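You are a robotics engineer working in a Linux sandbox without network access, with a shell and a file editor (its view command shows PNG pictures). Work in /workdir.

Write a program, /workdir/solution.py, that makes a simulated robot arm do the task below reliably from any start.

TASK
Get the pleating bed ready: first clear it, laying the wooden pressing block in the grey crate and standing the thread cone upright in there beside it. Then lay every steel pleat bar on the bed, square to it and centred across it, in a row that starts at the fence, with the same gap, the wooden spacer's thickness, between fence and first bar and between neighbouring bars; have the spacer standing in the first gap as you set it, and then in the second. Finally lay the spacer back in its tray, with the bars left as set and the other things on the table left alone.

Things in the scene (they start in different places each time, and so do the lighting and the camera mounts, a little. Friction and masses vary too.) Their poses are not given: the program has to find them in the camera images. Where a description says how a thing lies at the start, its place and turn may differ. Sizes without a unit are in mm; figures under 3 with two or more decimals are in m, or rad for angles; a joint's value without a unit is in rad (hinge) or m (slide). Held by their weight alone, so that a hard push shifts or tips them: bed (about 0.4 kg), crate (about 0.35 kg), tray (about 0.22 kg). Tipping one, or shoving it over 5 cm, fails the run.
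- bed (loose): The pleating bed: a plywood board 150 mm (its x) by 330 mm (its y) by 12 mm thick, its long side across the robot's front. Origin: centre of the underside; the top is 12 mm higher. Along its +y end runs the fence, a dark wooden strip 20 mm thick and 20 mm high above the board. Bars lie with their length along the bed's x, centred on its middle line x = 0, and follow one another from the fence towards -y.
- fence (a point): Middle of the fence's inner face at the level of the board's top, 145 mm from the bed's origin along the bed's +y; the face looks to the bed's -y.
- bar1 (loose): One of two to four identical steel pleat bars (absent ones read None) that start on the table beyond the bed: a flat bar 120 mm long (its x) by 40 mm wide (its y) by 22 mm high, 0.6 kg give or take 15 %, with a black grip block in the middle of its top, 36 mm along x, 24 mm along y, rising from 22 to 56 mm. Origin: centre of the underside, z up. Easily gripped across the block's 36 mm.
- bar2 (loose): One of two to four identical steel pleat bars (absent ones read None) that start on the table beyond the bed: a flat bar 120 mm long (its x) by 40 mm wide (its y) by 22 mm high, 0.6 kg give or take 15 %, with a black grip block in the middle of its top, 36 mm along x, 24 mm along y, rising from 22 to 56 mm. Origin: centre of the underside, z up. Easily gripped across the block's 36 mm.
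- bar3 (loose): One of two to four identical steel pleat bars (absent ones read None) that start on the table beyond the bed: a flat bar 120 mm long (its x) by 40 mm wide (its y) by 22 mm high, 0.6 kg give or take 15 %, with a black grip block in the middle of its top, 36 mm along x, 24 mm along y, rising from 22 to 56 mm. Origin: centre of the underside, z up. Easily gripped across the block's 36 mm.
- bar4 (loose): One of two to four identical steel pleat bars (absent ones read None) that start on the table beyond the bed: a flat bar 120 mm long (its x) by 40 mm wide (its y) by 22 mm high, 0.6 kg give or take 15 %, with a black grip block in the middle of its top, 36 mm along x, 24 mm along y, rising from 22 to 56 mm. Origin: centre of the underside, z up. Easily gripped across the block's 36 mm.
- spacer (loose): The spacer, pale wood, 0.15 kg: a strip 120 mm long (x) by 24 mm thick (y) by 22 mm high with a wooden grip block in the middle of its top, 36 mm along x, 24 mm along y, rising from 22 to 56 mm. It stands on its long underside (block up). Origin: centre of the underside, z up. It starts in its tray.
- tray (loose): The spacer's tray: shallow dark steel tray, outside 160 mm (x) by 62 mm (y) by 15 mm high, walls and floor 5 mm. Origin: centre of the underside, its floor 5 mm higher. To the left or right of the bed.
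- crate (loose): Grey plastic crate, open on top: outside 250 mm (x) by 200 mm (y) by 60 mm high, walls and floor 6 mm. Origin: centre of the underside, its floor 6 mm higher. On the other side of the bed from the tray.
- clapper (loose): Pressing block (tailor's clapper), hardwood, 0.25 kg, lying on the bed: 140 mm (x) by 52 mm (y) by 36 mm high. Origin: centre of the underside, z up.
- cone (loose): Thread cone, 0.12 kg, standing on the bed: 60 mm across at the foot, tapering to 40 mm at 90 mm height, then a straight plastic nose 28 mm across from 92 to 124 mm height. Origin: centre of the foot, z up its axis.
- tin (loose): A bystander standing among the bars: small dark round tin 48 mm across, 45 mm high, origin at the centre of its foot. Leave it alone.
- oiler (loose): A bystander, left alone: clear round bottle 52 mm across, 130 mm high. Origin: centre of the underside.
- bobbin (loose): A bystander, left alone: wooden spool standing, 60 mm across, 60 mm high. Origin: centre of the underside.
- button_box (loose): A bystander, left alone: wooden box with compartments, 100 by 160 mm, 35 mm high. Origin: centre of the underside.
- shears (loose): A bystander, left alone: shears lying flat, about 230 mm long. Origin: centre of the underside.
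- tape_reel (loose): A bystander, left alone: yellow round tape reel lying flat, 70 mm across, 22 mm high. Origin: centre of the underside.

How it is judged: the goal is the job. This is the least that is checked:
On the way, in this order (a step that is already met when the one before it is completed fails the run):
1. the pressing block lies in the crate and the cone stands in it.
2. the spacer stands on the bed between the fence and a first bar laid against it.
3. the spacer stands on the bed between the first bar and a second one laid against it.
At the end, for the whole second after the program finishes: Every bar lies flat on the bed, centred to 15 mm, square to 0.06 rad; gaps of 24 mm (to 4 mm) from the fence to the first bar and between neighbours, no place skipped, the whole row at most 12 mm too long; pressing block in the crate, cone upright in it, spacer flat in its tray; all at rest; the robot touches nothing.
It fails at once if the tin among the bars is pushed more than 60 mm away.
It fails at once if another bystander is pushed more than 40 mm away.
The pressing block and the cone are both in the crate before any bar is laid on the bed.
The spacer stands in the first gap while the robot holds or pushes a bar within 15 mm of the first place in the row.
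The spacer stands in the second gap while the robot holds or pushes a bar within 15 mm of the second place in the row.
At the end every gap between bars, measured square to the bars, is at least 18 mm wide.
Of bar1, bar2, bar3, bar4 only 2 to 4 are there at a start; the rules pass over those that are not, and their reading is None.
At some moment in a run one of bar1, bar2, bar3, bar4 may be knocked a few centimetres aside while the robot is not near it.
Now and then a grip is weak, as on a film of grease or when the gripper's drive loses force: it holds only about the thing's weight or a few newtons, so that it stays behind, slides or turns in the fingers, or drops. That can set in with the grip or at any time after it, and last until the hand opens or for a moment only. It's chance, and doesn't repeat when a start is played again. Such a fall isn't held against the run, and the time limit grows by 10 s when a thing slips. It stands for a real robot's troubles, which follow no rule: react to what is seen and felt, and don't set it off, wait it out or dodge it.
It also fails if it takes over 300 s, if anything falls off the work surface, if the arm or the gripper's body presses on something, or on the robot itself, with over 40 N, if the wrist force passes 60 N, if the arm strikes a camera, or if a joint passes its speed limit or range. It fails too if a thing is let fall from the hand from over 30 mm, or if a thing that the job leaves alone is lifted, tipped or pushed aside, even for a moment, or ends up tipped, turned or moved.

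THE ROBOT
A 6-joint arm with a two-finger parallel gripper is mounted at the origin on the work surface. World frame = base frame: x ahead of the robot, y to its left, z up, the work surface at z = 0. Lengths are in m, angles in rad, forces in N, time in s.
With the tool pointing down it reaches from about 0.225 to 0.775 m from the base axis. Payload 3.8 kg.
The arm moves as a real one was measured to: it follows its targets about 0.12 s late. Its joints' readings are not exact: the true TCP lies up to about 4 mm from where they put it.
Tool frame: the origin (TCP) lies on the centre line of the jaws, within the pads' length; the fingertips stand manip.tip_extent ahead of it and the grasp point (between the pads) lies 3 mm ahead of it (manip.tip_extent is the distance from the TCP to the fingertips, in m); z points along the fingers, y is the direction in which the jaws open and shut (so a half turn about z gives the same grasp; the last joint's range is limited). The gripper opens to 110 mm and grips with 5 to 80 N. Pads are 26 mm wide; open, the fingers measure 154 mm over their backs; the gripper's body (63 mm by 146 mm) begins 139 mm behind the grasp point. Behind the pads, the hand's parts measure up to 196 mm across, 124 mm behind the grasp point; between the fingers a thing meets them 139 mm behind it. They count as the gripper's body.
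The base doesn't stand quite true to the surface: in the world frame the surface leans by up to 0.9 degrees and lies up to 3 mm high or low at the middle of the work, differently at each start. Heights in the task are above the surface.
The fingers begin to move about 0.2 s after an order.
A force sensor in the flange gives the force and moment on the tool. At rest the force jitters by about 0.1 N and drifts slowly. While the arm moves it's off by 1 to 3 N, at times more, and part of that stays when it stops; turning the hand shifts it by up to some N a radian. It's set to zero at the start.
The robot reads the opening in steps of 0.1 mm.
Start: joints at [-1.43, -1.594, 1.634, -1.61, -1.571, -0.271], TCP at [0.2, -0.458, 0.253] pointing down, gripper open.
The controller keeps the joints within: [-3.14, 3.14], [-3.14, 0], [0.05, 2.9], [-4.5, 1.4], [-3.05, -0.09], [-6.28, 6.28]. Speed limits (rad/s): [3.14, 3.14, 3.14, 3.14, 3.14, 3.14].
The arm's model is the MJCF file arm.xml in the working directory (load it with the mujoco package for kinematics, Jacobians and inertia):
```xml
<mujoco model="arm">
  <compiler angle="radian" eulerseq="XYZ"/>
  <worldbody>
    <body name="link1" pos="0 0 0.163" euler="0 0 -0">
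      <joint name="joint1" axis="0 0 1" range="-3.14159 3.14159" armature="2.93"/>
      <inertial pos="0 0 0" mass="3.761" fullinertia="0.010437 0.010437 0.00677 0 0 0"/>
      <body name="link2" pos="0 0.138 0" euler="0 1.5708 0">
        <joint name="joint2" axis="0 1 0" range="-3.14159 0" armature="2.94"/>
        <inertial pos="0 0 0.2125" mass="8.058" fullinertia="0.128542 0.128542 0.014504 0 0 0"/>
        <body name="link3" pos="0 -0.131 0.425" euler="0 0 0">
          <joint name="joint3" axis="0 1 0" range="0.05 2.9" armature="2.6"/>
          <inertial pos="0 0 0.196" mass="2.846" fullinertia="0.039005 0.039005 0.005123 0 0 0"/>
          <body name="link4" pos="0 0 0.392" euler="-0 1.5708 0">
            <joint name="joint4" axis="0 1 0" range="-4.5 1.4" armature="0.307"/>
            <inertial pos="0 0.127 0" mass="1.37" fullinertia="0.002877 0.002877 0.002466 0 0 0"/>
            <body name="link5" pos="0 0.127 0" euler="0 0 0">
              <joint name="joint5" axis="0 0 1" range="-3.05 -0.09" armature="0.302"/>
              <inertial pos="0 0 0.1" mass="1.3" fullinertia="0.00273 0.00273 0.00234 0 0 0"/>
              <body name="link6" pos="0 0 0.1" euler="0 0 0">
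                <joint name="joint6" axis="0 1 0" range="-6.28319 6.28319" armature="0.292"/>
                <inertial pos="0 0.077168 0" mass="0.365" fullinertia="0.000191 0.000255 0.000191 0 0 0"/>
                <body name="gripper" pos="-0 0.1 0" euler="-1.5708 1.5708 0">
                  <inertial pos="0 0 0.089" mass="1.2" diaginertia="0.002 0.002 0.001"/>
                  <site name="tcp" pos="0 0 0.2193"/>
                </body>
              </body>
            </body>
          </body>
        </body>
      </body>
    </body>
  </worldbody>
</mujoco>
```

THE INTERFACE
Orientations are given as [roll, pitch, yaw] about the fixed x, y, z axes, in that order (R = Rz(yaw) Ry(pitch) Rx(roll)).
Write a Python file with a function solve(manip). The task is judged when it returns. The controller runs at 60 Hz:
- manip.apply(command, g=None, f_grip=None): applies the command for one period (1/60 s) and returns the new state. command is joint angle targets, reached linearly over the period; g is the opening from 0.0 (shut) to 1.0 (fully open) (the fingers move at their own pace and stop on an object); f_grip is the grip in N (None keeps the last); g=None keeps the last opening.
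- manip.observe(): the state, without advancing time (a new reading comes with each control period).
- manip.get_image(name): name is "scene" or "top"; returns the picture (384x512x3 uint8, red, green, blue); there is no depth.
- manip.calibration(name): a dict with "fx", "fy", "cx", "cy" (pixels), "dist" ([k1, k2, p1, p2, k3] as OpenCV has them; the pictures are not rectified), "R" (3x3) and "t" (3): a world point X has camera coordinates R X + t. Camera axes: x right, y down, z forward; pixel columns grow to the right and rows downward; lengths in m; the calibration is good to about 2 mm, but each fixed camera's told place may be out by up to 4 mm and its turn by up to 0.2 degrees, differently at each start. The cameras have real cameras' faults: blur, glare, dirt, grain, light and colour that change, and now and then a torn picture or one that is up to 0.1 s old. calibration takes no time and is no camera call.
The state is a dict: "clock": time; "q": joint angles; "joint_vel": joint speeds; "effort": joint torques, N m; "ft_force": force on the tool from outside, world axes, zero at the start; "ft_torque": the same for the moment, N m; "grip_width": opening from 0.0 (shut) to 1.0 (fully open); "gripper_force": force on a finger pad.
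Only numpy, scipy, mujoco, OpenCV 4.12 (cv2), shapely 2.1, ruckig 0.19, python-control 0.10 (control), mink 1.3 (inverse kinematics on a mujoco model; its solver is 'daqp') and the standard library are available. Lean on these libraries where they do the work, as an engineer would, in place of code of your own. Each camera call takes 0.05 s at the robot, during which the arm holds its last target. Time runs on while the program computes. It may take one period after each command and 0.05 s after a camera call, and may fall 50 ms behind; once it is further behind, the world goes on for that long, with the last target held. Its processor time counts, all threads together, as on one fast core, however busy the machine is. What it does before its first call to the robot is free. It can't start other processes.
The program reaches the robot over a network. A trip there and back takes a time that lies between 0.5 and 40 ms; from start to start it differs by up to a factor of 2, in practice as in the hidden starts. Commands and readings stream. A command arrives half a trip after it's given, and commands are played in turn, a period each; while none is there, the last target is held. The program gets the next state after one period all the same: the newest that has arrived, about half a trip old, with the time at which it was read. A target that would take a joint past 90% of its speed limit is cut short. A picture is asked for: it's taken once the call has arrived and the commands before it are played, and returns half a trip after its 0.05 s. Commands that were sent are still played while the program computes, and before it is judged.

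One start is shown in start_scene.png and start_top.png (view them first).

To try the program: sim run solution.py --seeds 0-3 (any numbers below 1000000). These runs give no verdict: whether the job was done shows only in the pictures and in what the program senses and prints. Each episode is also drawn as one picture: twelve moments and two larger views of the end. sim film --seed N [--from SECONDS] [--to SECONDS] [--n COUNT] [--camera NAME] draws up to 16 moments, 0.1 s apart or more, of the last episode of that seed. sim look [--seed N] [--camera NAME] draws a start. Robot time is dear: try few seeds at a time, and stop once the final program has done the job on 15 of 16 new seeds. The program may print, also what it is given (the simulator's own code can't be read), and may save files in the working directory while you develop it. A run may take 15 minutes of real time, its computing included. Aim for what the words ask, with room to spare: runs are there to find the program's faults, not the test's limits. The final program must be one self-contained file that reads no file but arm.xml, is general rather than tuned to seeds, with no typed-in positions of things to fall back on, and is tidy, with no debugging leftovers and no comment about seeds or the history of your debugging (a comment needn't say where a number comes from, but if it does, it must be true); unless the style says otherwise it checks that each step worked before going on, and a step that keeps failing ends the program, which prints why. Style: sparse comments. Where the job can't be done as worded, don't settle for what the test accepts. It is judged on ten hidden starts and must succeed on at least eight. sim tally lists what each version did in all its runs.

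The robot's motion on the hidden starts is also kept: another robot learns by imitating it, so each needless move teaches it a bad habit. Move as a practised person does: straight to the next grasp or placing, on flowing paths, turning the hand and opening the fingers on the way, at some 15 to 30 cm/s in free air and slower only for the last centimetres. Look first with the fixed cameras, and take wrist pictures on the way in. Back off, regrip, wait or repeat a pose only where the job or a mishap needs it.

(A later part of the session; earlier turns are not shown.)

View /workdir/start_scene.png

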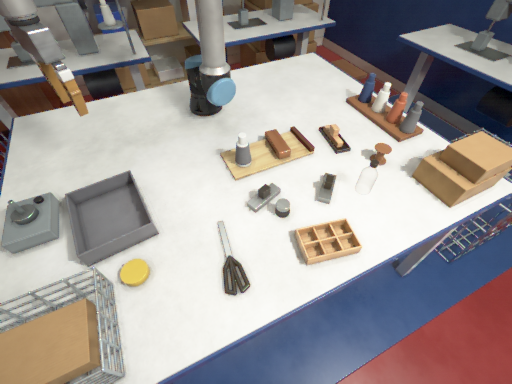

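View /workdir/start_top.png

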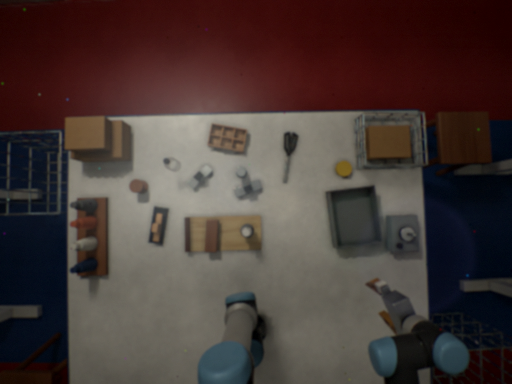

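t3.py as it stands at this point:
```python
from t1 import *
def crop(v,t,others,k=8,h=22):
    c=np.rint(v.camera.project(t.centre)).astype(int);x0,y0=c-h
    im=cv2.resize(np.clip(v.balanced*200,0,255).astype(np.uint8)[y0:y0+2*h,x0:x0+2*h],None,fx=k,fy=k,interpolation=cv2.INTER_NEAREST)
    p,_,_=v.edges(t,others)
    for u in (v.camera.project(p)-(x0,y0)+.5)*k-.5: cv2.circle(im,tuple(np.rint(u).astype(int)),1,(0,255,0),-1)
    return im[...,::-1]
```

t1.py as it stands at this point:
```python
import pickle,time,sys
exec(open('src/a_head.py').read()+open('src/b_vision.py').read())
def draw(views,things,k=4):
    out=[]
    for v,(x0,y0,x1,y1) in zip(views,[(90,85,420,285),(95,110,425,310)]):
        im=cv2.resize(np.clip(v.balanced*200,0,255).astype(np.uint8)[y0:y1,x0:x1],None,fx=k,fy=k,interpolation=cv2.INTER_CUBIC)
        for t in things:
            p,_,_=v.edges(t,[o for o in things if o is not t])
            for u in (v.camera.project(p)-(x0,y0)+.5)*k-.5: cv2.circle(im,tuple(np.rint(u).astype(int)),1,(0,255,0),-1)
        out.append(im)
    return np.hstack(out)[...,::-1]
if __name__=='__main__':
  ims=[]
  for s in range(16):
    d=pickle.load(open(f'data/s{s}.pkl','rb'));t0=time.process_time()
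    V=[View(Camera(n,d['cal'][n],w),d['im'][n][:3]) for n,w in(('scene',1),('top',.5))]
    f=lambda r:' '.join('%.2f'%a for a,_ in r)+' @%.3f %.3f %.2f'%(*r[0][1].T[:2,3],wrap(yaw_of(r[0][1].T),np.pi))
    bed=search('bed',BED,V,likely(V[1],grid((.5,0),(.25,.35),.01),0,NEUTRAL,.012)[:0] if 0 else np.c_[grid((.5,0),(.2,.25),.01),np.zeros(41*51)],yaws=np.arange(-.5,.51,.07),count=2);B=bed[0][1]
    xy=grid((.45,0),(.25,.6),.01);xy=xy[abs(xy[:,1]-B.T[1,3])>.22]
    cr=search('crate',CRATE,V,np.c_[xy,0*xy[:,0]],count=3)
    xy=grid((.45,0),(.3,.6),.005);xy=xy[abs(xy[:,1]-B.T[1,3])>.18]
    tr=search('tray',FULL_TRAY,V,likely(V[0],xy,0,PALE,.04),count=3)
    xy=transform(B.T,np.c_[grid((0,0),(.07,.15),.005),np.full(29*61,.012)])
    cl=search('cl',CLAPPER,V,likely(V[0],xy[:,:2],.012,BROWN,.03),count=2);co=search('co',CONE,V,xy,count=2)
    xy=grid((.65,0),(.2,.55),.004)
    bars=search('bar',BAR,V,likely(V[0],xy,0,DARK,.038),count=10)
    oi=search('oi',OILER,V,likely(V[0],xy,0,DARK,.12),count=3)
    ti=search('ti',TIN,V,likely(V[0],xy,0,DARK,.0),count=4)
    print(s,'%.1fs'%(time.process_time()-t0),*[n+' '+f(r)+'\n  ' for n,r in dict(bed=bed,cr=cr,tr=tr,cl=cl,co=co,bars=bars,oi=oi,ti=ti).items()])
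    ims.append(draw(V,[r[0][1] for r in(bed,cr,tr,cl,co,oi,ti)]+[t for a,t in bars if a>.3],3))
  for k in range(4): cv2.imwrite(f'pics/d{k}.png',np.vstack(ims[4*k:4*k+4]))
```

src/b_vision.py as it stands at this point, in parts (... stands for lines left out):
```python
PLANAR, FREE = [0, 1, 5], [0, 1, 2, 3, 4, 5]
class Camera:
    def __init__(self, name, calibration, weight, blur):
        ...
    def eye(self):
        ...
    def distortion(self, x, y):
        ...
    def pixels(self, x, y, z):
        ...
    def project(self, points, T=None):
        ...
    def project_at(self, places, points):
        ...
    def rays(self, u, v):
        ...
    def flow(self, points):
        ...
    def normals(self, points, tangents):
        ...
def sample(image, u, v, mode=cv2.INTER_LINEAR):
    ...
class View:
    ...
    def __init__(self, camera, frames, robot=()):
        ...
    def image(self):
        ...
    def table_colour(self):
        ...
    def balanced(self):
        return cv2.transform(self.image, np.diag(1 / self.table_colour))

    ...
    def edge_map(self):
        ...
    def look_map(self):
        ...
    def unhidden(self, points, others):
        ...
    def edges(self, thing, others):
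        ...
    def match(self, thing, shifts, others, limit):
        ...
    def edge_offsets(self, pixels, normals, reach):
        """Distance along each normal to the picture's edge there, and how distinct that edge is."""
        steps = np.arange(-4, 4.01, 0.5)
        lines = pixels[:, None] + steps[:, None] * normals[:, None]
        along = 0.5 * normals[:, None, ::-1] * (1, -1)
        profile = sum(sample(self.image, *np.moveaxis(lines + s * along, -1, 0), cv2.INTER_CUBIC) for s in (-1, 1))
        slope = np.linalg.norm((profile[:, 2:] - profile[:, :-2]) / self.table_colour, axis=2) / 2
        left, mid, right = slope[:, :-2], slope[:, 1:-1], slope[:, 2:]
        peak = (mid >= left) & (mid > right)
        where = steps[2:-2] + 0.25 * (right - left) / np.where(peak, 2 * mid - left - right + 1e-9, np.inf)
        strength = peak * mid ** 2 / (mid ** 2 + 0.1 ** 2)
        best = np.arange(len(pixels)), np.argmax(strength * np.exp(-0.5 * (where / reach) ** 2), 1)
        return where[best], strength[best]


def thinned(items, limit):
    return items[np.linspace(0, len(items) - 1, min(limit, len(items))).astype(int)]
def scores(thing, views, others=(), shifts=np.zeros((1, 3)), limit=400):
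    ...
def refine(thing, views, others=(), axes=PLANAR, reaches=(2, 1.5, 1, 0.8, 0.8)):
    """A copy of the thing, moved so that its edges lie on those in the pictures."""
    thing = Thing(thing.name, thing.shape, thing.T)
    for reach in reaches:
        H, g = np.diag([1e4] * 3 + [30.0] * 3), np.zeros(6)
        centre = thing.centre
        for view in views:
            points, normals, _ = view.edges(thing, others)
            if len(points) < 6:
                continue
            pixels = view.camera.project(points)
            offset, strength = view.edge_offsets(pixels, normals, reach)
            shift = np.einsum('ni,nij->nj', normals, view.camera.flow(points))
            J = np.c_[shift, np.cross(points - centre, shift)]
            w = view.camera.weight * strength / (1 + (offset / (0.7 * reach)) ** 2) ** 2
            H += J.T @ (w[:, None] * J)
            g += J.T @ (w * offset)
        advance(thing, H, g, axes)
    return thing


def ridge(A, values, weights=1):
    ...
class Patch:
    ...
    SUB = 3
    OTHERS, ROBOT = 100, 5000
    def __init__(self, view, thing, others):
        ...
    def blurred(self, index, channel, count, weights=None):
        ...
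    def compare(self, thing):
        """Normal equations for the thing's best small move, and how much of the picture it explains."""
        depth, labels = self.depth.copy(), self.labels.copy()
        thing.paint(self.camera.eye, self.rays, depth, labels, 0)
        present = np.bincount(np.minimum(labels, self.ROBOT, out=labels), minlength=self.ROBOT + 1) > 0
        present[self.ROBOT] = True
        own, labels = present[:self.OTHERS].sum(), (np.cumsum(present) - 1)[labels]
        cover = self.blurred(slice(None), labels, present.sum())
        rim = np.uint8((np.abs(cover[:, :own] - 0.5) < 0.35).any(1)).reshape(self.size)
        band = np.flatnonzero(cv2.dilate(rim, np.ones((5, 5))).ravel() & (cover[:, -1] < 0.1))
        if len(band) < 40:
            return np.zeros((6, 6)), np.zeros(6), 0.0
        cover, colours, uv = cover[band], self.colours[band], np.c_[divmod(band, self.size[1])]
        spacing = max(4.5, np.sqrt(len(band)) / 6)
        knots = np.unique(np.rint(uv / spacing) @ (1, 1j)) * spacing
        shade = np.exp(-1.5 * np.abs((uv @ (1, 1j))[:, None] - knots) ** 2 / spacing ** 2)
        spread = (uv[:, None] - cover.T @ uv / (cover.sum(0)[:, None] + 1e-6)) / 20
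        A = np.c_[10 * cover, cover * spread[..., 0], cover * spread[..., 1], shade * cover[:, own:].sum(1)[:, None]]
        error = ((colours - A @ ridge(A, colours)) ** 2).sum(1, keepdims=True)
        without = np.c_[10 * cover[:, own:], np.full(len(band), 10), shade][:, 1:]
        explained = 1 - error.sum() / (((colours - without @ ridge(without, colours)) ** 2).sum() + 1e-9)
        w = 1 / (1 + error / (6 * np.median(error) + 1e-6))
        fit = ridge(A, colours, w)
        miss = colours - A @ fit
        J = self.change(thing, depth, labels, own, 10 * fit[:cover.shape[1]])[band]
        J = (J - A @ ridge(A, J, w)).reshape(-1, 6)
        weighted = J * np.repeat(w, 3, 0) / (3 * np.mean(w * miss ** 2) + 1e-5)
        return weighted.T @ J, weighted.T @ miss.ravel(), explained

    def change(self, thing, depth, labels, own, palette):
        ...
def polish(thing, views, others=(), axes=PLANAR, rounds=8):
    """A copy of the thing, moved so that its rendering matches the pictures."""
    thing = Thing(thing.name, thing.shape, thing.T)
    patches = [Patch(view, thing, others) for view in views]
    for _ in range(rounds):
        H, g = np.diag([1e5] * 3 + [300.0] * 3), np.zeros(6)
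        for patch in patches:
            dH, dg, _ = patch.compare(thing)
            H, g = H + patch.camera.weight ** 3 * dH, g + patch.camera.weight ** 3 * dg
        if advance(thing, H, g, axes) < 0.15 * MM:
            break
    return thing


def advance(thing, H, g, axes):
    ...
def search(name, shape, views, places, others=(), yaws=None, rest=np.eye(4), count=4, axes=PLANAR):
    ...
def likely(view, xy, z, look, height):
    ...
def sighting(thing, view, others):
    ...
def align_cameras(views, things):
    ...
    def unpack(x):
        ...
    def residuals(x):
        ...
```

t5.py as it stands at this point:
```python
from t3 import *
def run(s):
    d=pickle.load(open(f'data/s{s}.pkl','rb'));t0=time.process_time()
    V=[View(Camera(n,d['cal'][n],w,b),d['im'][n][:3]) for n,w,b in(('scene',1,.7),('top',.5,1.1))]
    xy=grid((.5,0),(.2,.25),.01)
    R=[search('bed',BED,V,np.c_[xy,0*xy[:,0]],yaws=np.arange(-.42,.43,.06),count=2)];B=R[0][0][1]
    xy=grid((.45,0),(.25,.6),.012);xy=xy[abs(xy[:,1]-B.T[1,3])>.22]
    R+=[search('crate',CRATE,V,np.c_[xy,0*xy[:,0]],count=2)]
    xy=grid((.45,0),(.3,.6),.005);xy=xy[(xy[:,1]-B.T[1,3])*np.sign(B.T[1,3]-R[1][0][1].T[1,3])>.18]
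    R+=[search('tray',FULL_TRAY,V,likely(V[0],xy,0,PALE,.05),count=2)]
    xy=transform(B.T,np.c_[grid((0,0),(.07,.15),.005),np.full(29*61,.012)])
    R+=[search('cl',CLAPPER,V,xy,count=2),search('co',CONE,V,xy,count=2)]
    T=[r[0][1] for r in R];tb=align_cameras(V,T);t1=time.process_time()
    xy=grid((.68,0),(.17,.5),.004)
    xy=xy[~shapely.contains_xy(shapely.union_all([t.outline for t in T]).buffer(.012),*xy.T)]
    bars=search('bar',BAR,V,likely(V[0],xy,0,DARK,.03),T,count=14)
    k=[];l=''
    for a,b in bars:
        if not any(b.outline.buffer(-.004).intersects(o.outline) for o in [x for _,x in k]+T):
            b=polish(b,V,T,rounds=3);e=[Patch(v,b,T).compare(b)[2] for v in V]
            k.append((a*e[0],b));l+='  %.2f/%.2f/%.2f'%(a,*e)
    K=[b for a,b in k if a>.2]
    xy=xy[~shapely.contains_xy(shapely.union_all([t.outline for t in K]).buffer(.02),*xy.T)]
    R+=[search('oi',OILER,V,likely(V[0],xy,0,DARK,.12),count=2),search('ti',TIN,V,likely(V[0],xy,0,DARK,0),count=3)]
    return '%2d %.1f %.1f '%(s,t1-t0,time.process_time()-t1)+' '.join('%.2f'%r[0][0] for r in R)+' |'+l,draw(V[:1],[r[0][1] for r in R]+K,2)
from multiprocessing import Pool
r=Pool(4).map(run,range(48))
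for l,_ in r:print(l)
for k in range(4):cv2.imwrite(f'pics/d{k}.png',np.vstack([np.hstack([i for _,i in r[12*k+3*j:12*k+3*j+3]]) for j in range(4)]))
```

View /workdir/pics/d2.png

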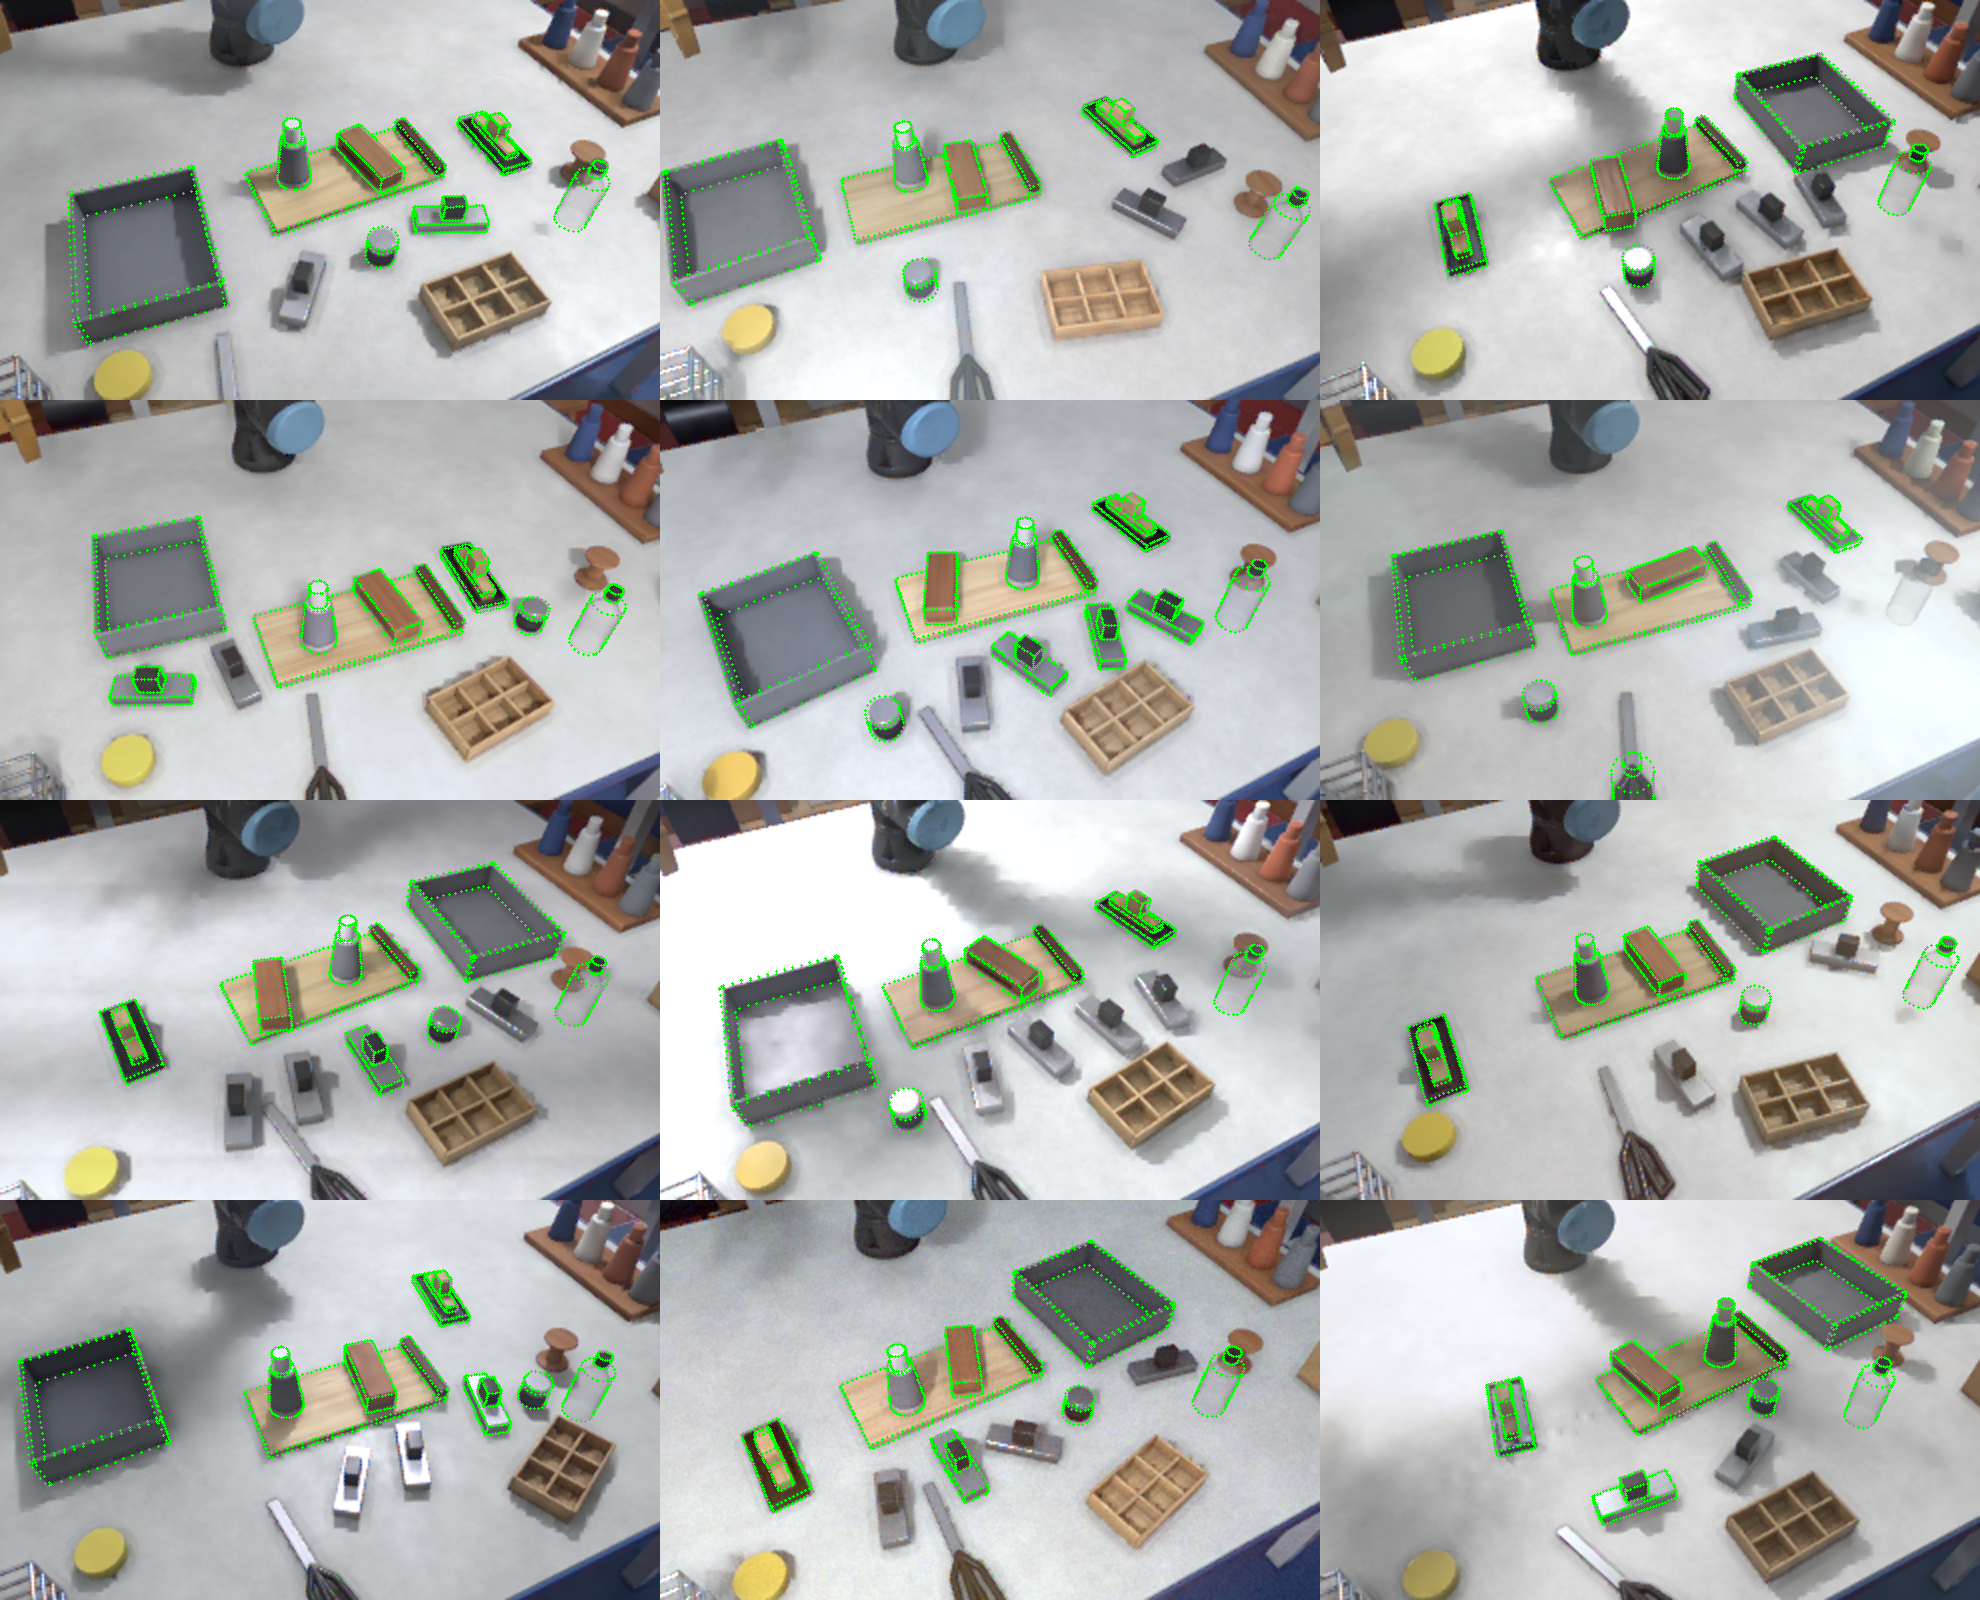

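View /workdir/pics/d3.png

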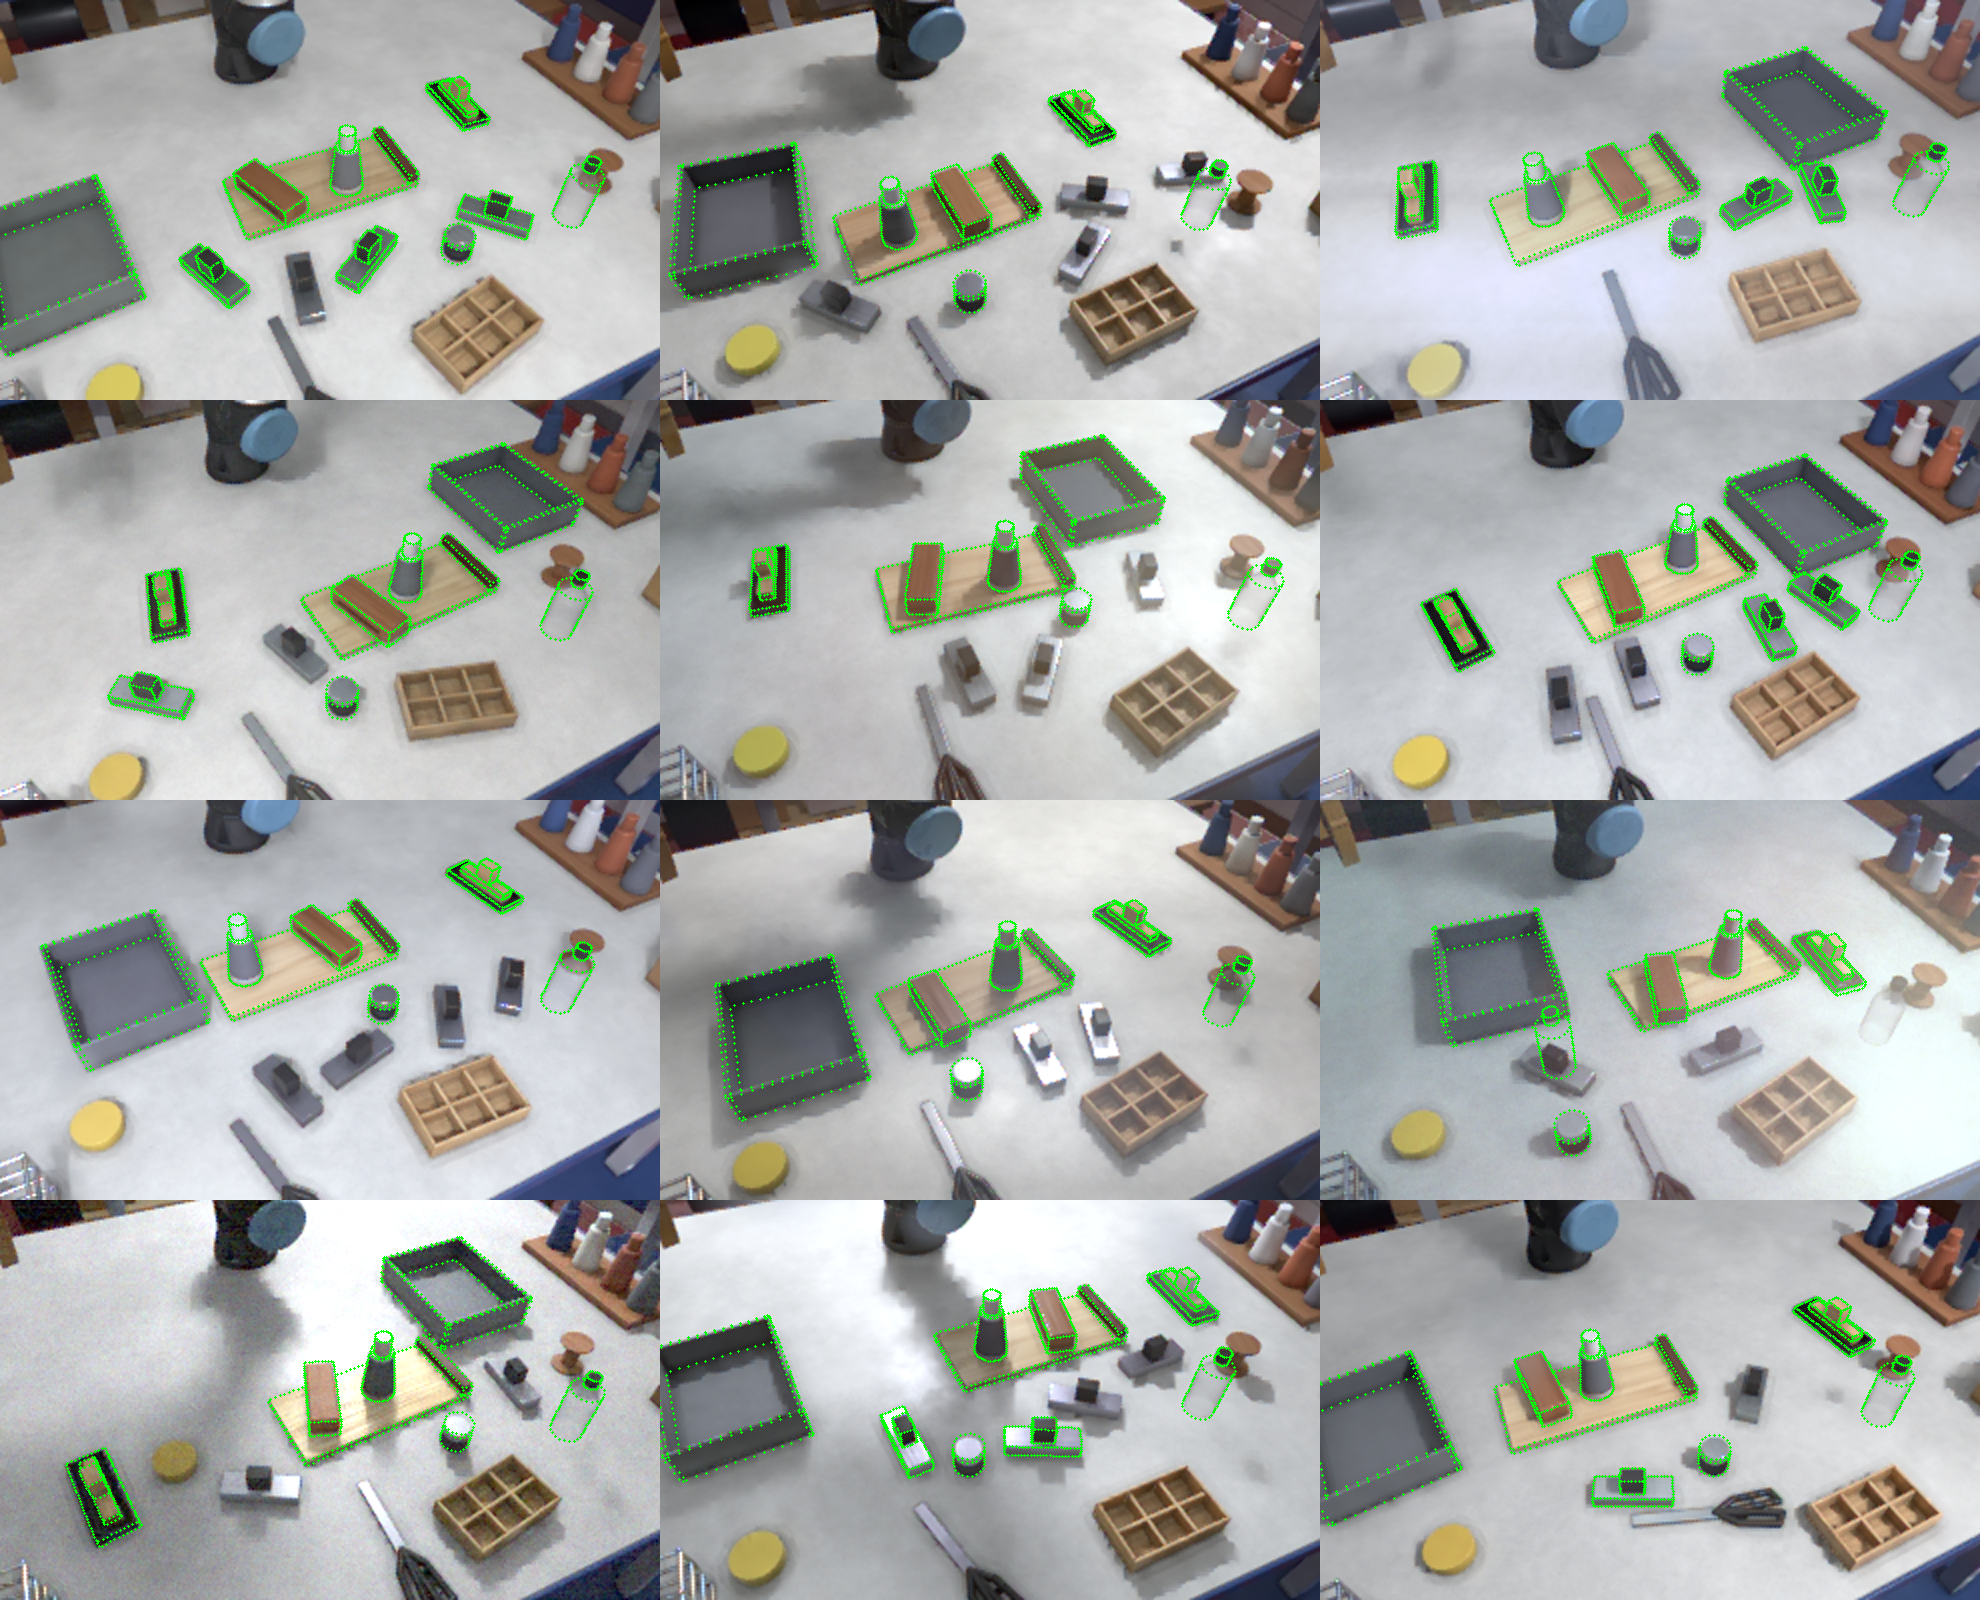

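```bash
cd /workdir; python - <<'E'
s=open('src/b_vision.py').read()
s=s.replace('''        return cv2.transform(self.image, np.diag(1 / self.table_colour))
''','''        """The picture with the table made white, and haze and uneven light taken out."""
        image = cv2.transform(self.image, np.diag(1 / self.table_colour))
        light = cv2.transform(image, np.full((1, 3), 1 / 3))
        white = cv2.medianBlur(cv2.convertScaleAbs(cv2.dilate(light[2::4, 2::4], None), alpha=100), 19)
        white = np.maximum(np.float32(white) / 104, 0.5)
        black = cv2.erode(cv2.erode(cv2.blur(light, (2, 2)), np.ones((4, 4)))[2::4, 2::4], np.ones((15, 15)))
        gain = 0.75 / (white - np.clip(cv2.blur(black, (7, 7)), 0.25 * white, 0.68 * white))
        gain, offset = (cv2.merge([cv2.resize(a, light.shape[::-1])] * 3) for a in (gain, 1 - gain * white))
        return np.maximum(image * gain + offset, 0.01)
''')
s=s.replace("        return where[best], strength[best]\n",'''        return where[best], strength[best]

    def light(self, points):
        return sample(self.balanced, *self.camera.project(points).T[:, None]).mean()
''')
s=s.replace('''        without = np.c_[10 * cover[:, own:], np.full(len(band), 10), shade][:, 1:]
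        explained = 1 - error.sum() / (((colours - without @ ridge(without, colours)) ** 2).sum() + 1e-9)
''','').replace(", explained\n","\n").replace("np.zeros(6), 0.0\n        cover","np.zeros(6)\n        cover").replace("dH, dg, _ =","dH, dg =").replace("the thing's best small move, and how much of the picture it explains","the small move of the thing that explains the picture best")
s+='''
def block_contrast(bar, view):
    """How much darker a bar's grip block is than the darker of its two ends."""
    block = np.c_[grid((0, 0), (0.006, 0.004), 0.004), np.full(15, 0.04)]
    ends = [np.c_[grid((x, 0), (0.006, 0.012), 0.006), np.full(15, 0.022)] for x in (-0.046, 0.046)]
    ends = [end[~BAR.parts[1].hides(end, bar.local(view.camera.eye), 2 * MM)] for end in ends]
    darker = min(view.light(transform(bar.T, end)) for end in ends if len(end))
    return 1 - view.light(transform(bar.T, block)) / darker


def apart(fits, limit):
    """The best of the fits that don't stand in one another."""
    kept = []
    for score, thing in sorted(fits, key=lambda fit: -fit[0]):
        if not any(thing.outline.buffer(-4 * MM).intersects(other.outline) for _, other in kept):
            kept.append((score, thing))
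    return kept[:limit]


def clear_of(xy, things, margin):
    return xy[~shapely.contains_xy(shapely.union_all([t.outline for t in things]).buffer(margin), *xy.T)]

'''
open('src/b_vision.py','w').write(s)
E
cat > t5.py <<'E'
from t3 import *
def run(s):
    d=pickle.load(open(f'data/s{s}.pkl','rb'));t0=time.process_time()
    V=[View(Camera(n,d['cal'][n],w,b),d['im'][n][:3]) for n,w,b in(('scene',1,.7),('top',.5,1.1))]
    xy=grid((.5,0),(.2,.25),.01)
    R=[search('bed',BED,V,np.c_[xy,0*xy[:,0]],yaws=np.arange(-.35,.36,.07),count=2)];B=R[0][0][1]
    xy=grid((.45,0),(.25,.6),.012);xy=xy[abs(xy[:,1]-B.T[1,3])>.24]
    R+=[search('crate',CRATE,V,np.c_[xy,0*xy[:,0]],count=2)]
    xy=grid((.45,0),(.3,.6),.005);xy=xy[(xy[:,1]-B.T[1,3])*np.sign(B.T[1,3]-R[1][0][1].T[1,3])>.18]
    R+=[search('tray',FULL_TRAY,V,likely(V[0],xy,0,PALE,.05),count=2)]
    xy=transform(B.T,np.c_[grid((0,0),(.07,.15),.005),np.full(29*61,.012)])
    R+=[search('cl',CLAPPER,V,xy,count=2),search('co',CONE,V,xy,count=2)]
    T=[r[0][1] for r in R];tb=align_cameras(V,T);t1=time.process_time()
    xy=clear_of(grid((.68,0),(.17,.5),.004),T,.012)
    bars=search('bar',BAR,V,likely(V[0],xy,0,DARK,.03),T,count=14)
    K=[];l=''
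    for a,b in apart(bars,6):
            c=[block_contrast(b,v) for v in V]
            l+='  %.2f/%.2f/%.2f'%(a,*c)
            if a>.3:K.append(b)
    xy=clear_of(xy,K,.02)
    R+=[search('oi',OILER,V,likely(V[0],xy,0,DARK,.12),count=2),search('ti',TIN,V,likely(V[0],xy,0,DARK,0),count=3)]
    return '%2d %.1f %.1f '%(s,t1-t0,time.process_time()-t1)+' '.join('%.2f'%r[0][0] for r in R)+' |'+l,draw(V[:1],[r[0][1] for r in R]+K,2)
from multiprocessing import Pool
r=Pool(4).map(run,range(48))
for l,_ in r:print(l)
for k in range(4):cv2.imwrite(f'pics/d{k}.png',np.vstack([np.hstack([i for _,i in r[12*k+3*j:12*k+3*j+3]]) for j in range(4)]))
import cProfile,pstats;cProfile.run('run(3)','/tmp/p');pstats.Stats('/tmp/p').sort_stats('tottime').print_stats(10)
E
export OMP_NUM_THREADS=1 OPENBLAS_NUM_THREADS=1; python t5.py
```

```text
 0 1.5 0.4 0.45 0.37 0.32 0.37 0.42 0.39 0.46 |  0.48/0.54/0.64  0.47/0.54/0.65  0.35/0.49/0.56  0.26/0.70/0.29  0.26/-0.00/0.27
 1 1.5 0.4 0.33 0.52 0.45 0.48 0.44 0.37 0.48 |  0.57/0.67/0.67  0.46/0.65/0.62  0.23/-0.07/0.49  0.16/0.23/0.41  0.08/-0.22/0.05
 2 1.5 0.4 0.44 0.50 0.58 0.34 0.45 0.42 0.58 |  0.48/0.51/0.78  0.42/0.44/0.76  0.39/0.41/0.78  0.19/-0.01/0.35  0.18/0.02/0.17  0.15/0.07/-0.06
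 3 1.6 0.4 0.56 0.45 0.40 0.56 0.57 0.35 0.44 |  0.59/0.53/0.63  0.53/0.51/0.61  0.39/0.48/0.61  0.37/0.37/0.62  0.24/0.01/0.35
 4 1.5 0.4 0.44 0.50 0.47 0.44 0.57 0.41 0.44 |  0.57/0.49/0.56  0.54/0.48/0.73  0.51/0.52/0.67  0.50/0.42/0.70  0.26/0.28/-0.54
 5 1.5 0.4 0.46 0.46 0.56 0.43 0.48 0.36 0.65 |  0.43/0.61/0.57  0.42/0.68/0.54  0.21/-0.27/0.33  0.18/0.29/-0.53  0.15/-0.06/0.15
 6 1.6 0.4 0.56 0.57 0.56 0.58 0.46 0.36 0.57 |  0.57/0.52/0.73  0.55/0.60/0.79  0.55/0.56/0.71  0.48/0.54/0.73  0.24/0.22/0.43
 7 1.5 0.4 0.56 0.58 0.50 0.51 0.59 0.43 0.40 |  0.57/0.33/0.68  0.55/0.45/0.65  0.51/0.50/0.63  0.21/0.11/0.09
 8 1.6 0.4 0.53 0.44 0.62 0.45 0.57 0.41 0.50 |  0.50/0.58/0.90  0.50/0.50/0.96  0.20/-0.89/-1.35  0.11/0.06/-0.13
 9 1.5 0.4 0.42 0.43 0.49 0.53 0.42 0.28 0.50 |  0.51/0.62/0.67  0.44/0.74/0.73  0.18/0.28/0.52  0.15/-0.41/0.01  0.12/0.03/-0.02  0.10/-0.94/-0.27
10 1.5 0.4 0.41 0.56 0.47 0.60 0.59 0.39 0.48 |  0.52/0.62/0.60  0.52/0.53/0.62  0.46/0.53/0.59  0.28/0.17/0.19  0.12/0.62/0.22
11 1.5 0.4 0.57 0.47 0.48 0.41 0.61 0.31 0.44 |  0.50/0.74/0.59  0.44/0.70/0.62  0.21/0.09/0.08  0.08/0.47/-0.00  0.08/0.57/-0.04  0.05/0.10/0.11
12 1.5 0.4 0.51 0.43 0.41 0.41 0.61 0.41 0.41 |  0.50/0.58/0.67  0.47/0.49/0.68  0.45/0.34/0.67  0.28/0.07/0.28  0.20/0.01/-0.07
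13 1.5 0.4 0.55 0.38 0.47 0.55 0.49 0.36 0.45 |  0.54/0.57/0.68  0.51/0.56/0.67  0.38/0.64/0.66  0.22/0.15/0.62  0.15/-0.03/0.13  0.15/0.17/0.28
14 1.5 0.4 0.56 0.56 0.65 0.43 0.55 0.59 0.52 |  0.54/0.39/0.65  0.52/0.32/0.58  0.51/0.34/0.54  0.51/0.50/0.61  0.21/0.27/0.16
15 1.5 0.4 0.62 0.64 0.47 0.56 0.49 0.45 0.52 |  0.50/0.55/0.71  0.48/0.51/0.66  0.48/0.52/0.65  0.27/0.20/-0.13
16 1.5 0.4 0.53 0.48 0.47 0.53 0.54 0.43 0.43 |  0.51/0.41/0.61  0.47/0.60/0.64  0.46/0.33/0.61  0.43/0.41/0.64  0.22/-0.10/0.45
17 1.4 0.4 0.52 0.55 0.51 0.54 0.42 0.48 0.53 |  0.53/0.60/0.61  0.45/0.67/0.61  0.35/0.60/0.60  0.19/-0.21/0.01  0.16/0.02/0.03  0.12/0.35/0.60
18 1.5 0.4 0.55 0.48 0.50 0.61 0.53 0.28 0.52 |  0.46/0.56/0.63  0.45/0.73/0.58  0.16/0.13/0.27  0.15/0.23/0.01  0.12/-0.13/-0.03
19 1.4 0.4 0.55 0.63 0.62 0.55 0.61 0.42 0.47 |  0.62/0.52/0.66  0.55/0.60/0.70  0.27/-0.01/0.54
20 1.5 0.4 0.53 0.53 0.59 0.52 0.63 0.41 0.52 |  0.55/0.56/0.63  0.48/0.63/0.71  0.43/0.65/0.63  0.43/0.54/0.71  0.17/-2.02/0.66
21 1.5 0.4 0.47 0.56 0.52 0.59 0.45 0.43 0.43 |  0.42/0.40/0.69  0.42/0.35/0.71  0.19/0.15/0.16
22 1.6 0.4 0.46 0.44 0.43 0.55 0.57 0.34 0.36 |  0.51/0.55/0.64  0.51/0.57/0.67  0.42/0.44/0.72  0.35/0.46/0.69  0.14/0.05/0.06  0.14/0.22/0.12
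23 1.5 0.4 0.55 0.53 0.55 0.65 0.58 0.42 0.50 |  0.54/0.54/0.68  0.52/0.51/0.71  0.24/0.09/0.23
24 1.6 0.4 0.62 0.34 0.50 0.36 0.54 0.34 0.51 |  0.52/0.58/0.88  0.52/0.63/0.73  0.18/-0.06/0.46  0.17/0.06/0.36  0.16/-0.09/0.33
25 1.6 0.4 0.59 0.37 0.48 0.52 0.60 0.41 0.42 |  0.55/0.32/0.59  0.48/0.29/0.62  0.26/0.23/0.10
26 1.4 0.4 0.52 0.53 0.61 0.51 0.52 0.53 0.56 |  0.56/0.54/0.63  0.54/0.54/0.67  0.50/0.45/0.63  0.23/0.01/-0.17  0.14/0.20/-0.06
27 1.5 0.4 0.53 0.62 0.53 0.60 0.59 0.47 0.45 |  0.60/0.47/0.63  0.52/0.60/0.68  0.29/0.21/0.30  0.12/0.59/-0.03
28 1.5 0.4 0.57 0.44 0.48 0.71 0.57 0.46 0.40 |  0.59/0.56/0.67  0.58/0.46/0.80  0.55/0.43/0.82  0.48/0.58/0.78  0.26/0.10/0.17
29 1.5 0.4 0.37 0.59 0.37 0.43 0.57 0.37 0.56 |  0.40/0.23/0.71  0.39/0.32/0.67  0.30/0.03/0.18  0.18/0.15/0.23  0.14/-0.03/0.09
30 1.4 0.4 0.55 0.54 0.68 0.56 0.52 0.43 0.48 |  0.52/0.51/0.76  0.52/0.59/0.76  0.52/0.34/0.74  0.46/0.54/0.75  0.23/0.07/-0.05
31 1.5 0.4 0.48 0.41 0.48 0.54 0.61 0.20 0.51 |  0.48/0.41/0.63  0.46/0.49/0.60  0.46/0.60/0.63  0.45/0.45/0.61  0.27/0.26/0.30
32 1.4 0.4 0.51 0.53 0.63 0.42 0.41 0.42 0.46 |  0.44/0.52/0.72  0.41/0.64/0.63  0.24/0.25/0.24  0.14/0.02/0.01
33 1.4 0.4 0.57 0.56 0.49 0.61 0.50 0.43 0.42 |  0.57/0.63/0.75  0.52/0.42/0.67  0.48/0.48/0.65  0.23/-0.05/0.21  0.22/0.12/-0.06  0.12/0.52/0.27
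34 1.5 0.4 0.55 0.62 0.58 0.59 0.52 0.47 0.57 |  0.51/0.53/0.71  0.48/0.40/0.69  0.46/0.42/0.72  0.45/0.47/0.69  0.29/0.12/0.14
35 1.5 0.4 0.54 0.51 0.45 0.47 0.51 0.43 0.48 |  0.56/0.63/0.63  0.54/0.51/0.69  0.13/0.02/-0.06  0.13/0.23/0.01  0.12/0.19/0.33  0.09/0.12/-0.00
36 1.5 0.4 0.58 0.61 0.53 0.52 0.56 0.44 0.56 |  0.62/0.35/0.56  0.60/0.38/0.54  0.57/0.40/0.64  0.54/0.48/0.63  0.28/0.35/-0.14
37 1.7 0.4 0.53 0.51 0.35 0.51 0.56 0.24 0.64 |  0.56/0.62/0.51  0.50/0.51/0.60  0.36/0.73/0.53  0.26/0.06/0.16  0.24/0.42/0.47  0.13/0.19/0.18
38 1.5 0.4 0.52 0.45 0.53 0.54 0.40 0.40 0.50 |  0.49/0.44/0.72  0.47/0.47/0.72  0.21/0.20/0.37
39 1.5 0.4 0.54 0.55 0.48 0.35 0.46 0.37 0.50 |  0.50/0.49/0.77  0.50/0.48/0.67  0.21/0.17/-0.02  0.14/-0.32/0.12  0.10/-0.06/-0.90
40 1.4 0.4 0.44 0.48 0.60 0.63 0.43 0.44 0.41 |  0.54/0.45/0.62  0.45/0.54/0.60  0.37/0.57/0.60  0.24/0.21/0.36
41 1.4 0.4 0.55 0.50 0.67 0.69 0.63 0.41 0.46 |  0.60/0.53/0.62  0.56/0.54/0.64  0.56/0.56/0.58  0.53/0.57/0.61  0.25/0.27/0.19
42 1.5 0.4 0.55 0.44 0.46 0.55 0.58 0.53 0.52 |  0.59/0.19/0.70  0.59/0.38/0.63  0.50/0.47/0.60  0.47/0.42/0.56  0.17/-0.19/0.09
43 1.5 0.4 0.49 0.53 0.52 0.49 0.38 0.35 0.69 |  0.55/0.69/0.56  0.48/0.70/0.64  0.25/0.20/0.42  0.16/-0.09/0.03  0.15/-0.93/0.40  0.12/0.01/-0.08
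44 1.7 0.5 0.54 0.45 0.38 0.51 0.39 0.37 0.49 |  0.49/0.54/0.60  0.47/0.46/0.64  0.26/0.20/0.26  0.15/-0.03/0.01  0.13/0.13/0.09
45 1.5 0.4 0.37 0.45 0.56 0.58 0.38 0.47 0.49 |  0.54/0.65/0.61  0.49/0.62/0.58  0.18/0.44/0.28  0.17/-1.65/0.27  0.14/0.31/-0.03  0.10/-0.23/-0.03
46 1.5 0.4 0.54 0.39 0.19 0.52 0.45 0.46 0.50 |  0.56/0.64/0.94  0.56/0.73/0.98  0.50/0.67/0.95  0.49/0.53/0.89  0.17/0.07/0.12  0.10/0.28/0.14
47 1.5 0.4 0.57 0.41 0.43 0.43 0.52 0.49 0.42 |  0.59/0.61/0.80  0.54/0.53/0.75  0.13/-0.17/-0.12  0.09/-0.07/0.00
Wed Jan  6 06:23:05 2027    /tmp/p

         863066 function calls (862788 primitive calls) in 2.399 seconds

   Ordered by: internal time
   List reduced from 417 to 10 due to restriction <10>

   ncalls  tottime  percall  cumtime  percall filename:lineno(function)
    49624    0.345    0.000    0.345    0.000 {method 'reduce' of 'numpy.ufunc' objects}
    12740    0.239    0.000    0.500    0.000 <string>:115(hides)
     4694    0.178    0.000    0.178    0.000 {remap}
    11121    0.097    0.000    0.097    0.000 <string>:257(distortion)
      111    0.091    0.001    0.105    0.001 <string>:436(ridge)
     1642    0.085    0.000    1.541    0.001 <string>:368(match)
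    11111    0.085    0.000    0.180    0.000 <string>:262(pixels)
    16678    0.072    0.000    0.072    0.000 <string>:57(transform)
    16168    0.071    0.000    0.071    0.000 <string>:273(<genexpr>)
       37    0.064    0.002    0.334    0.009 <string>:472(compare)
```

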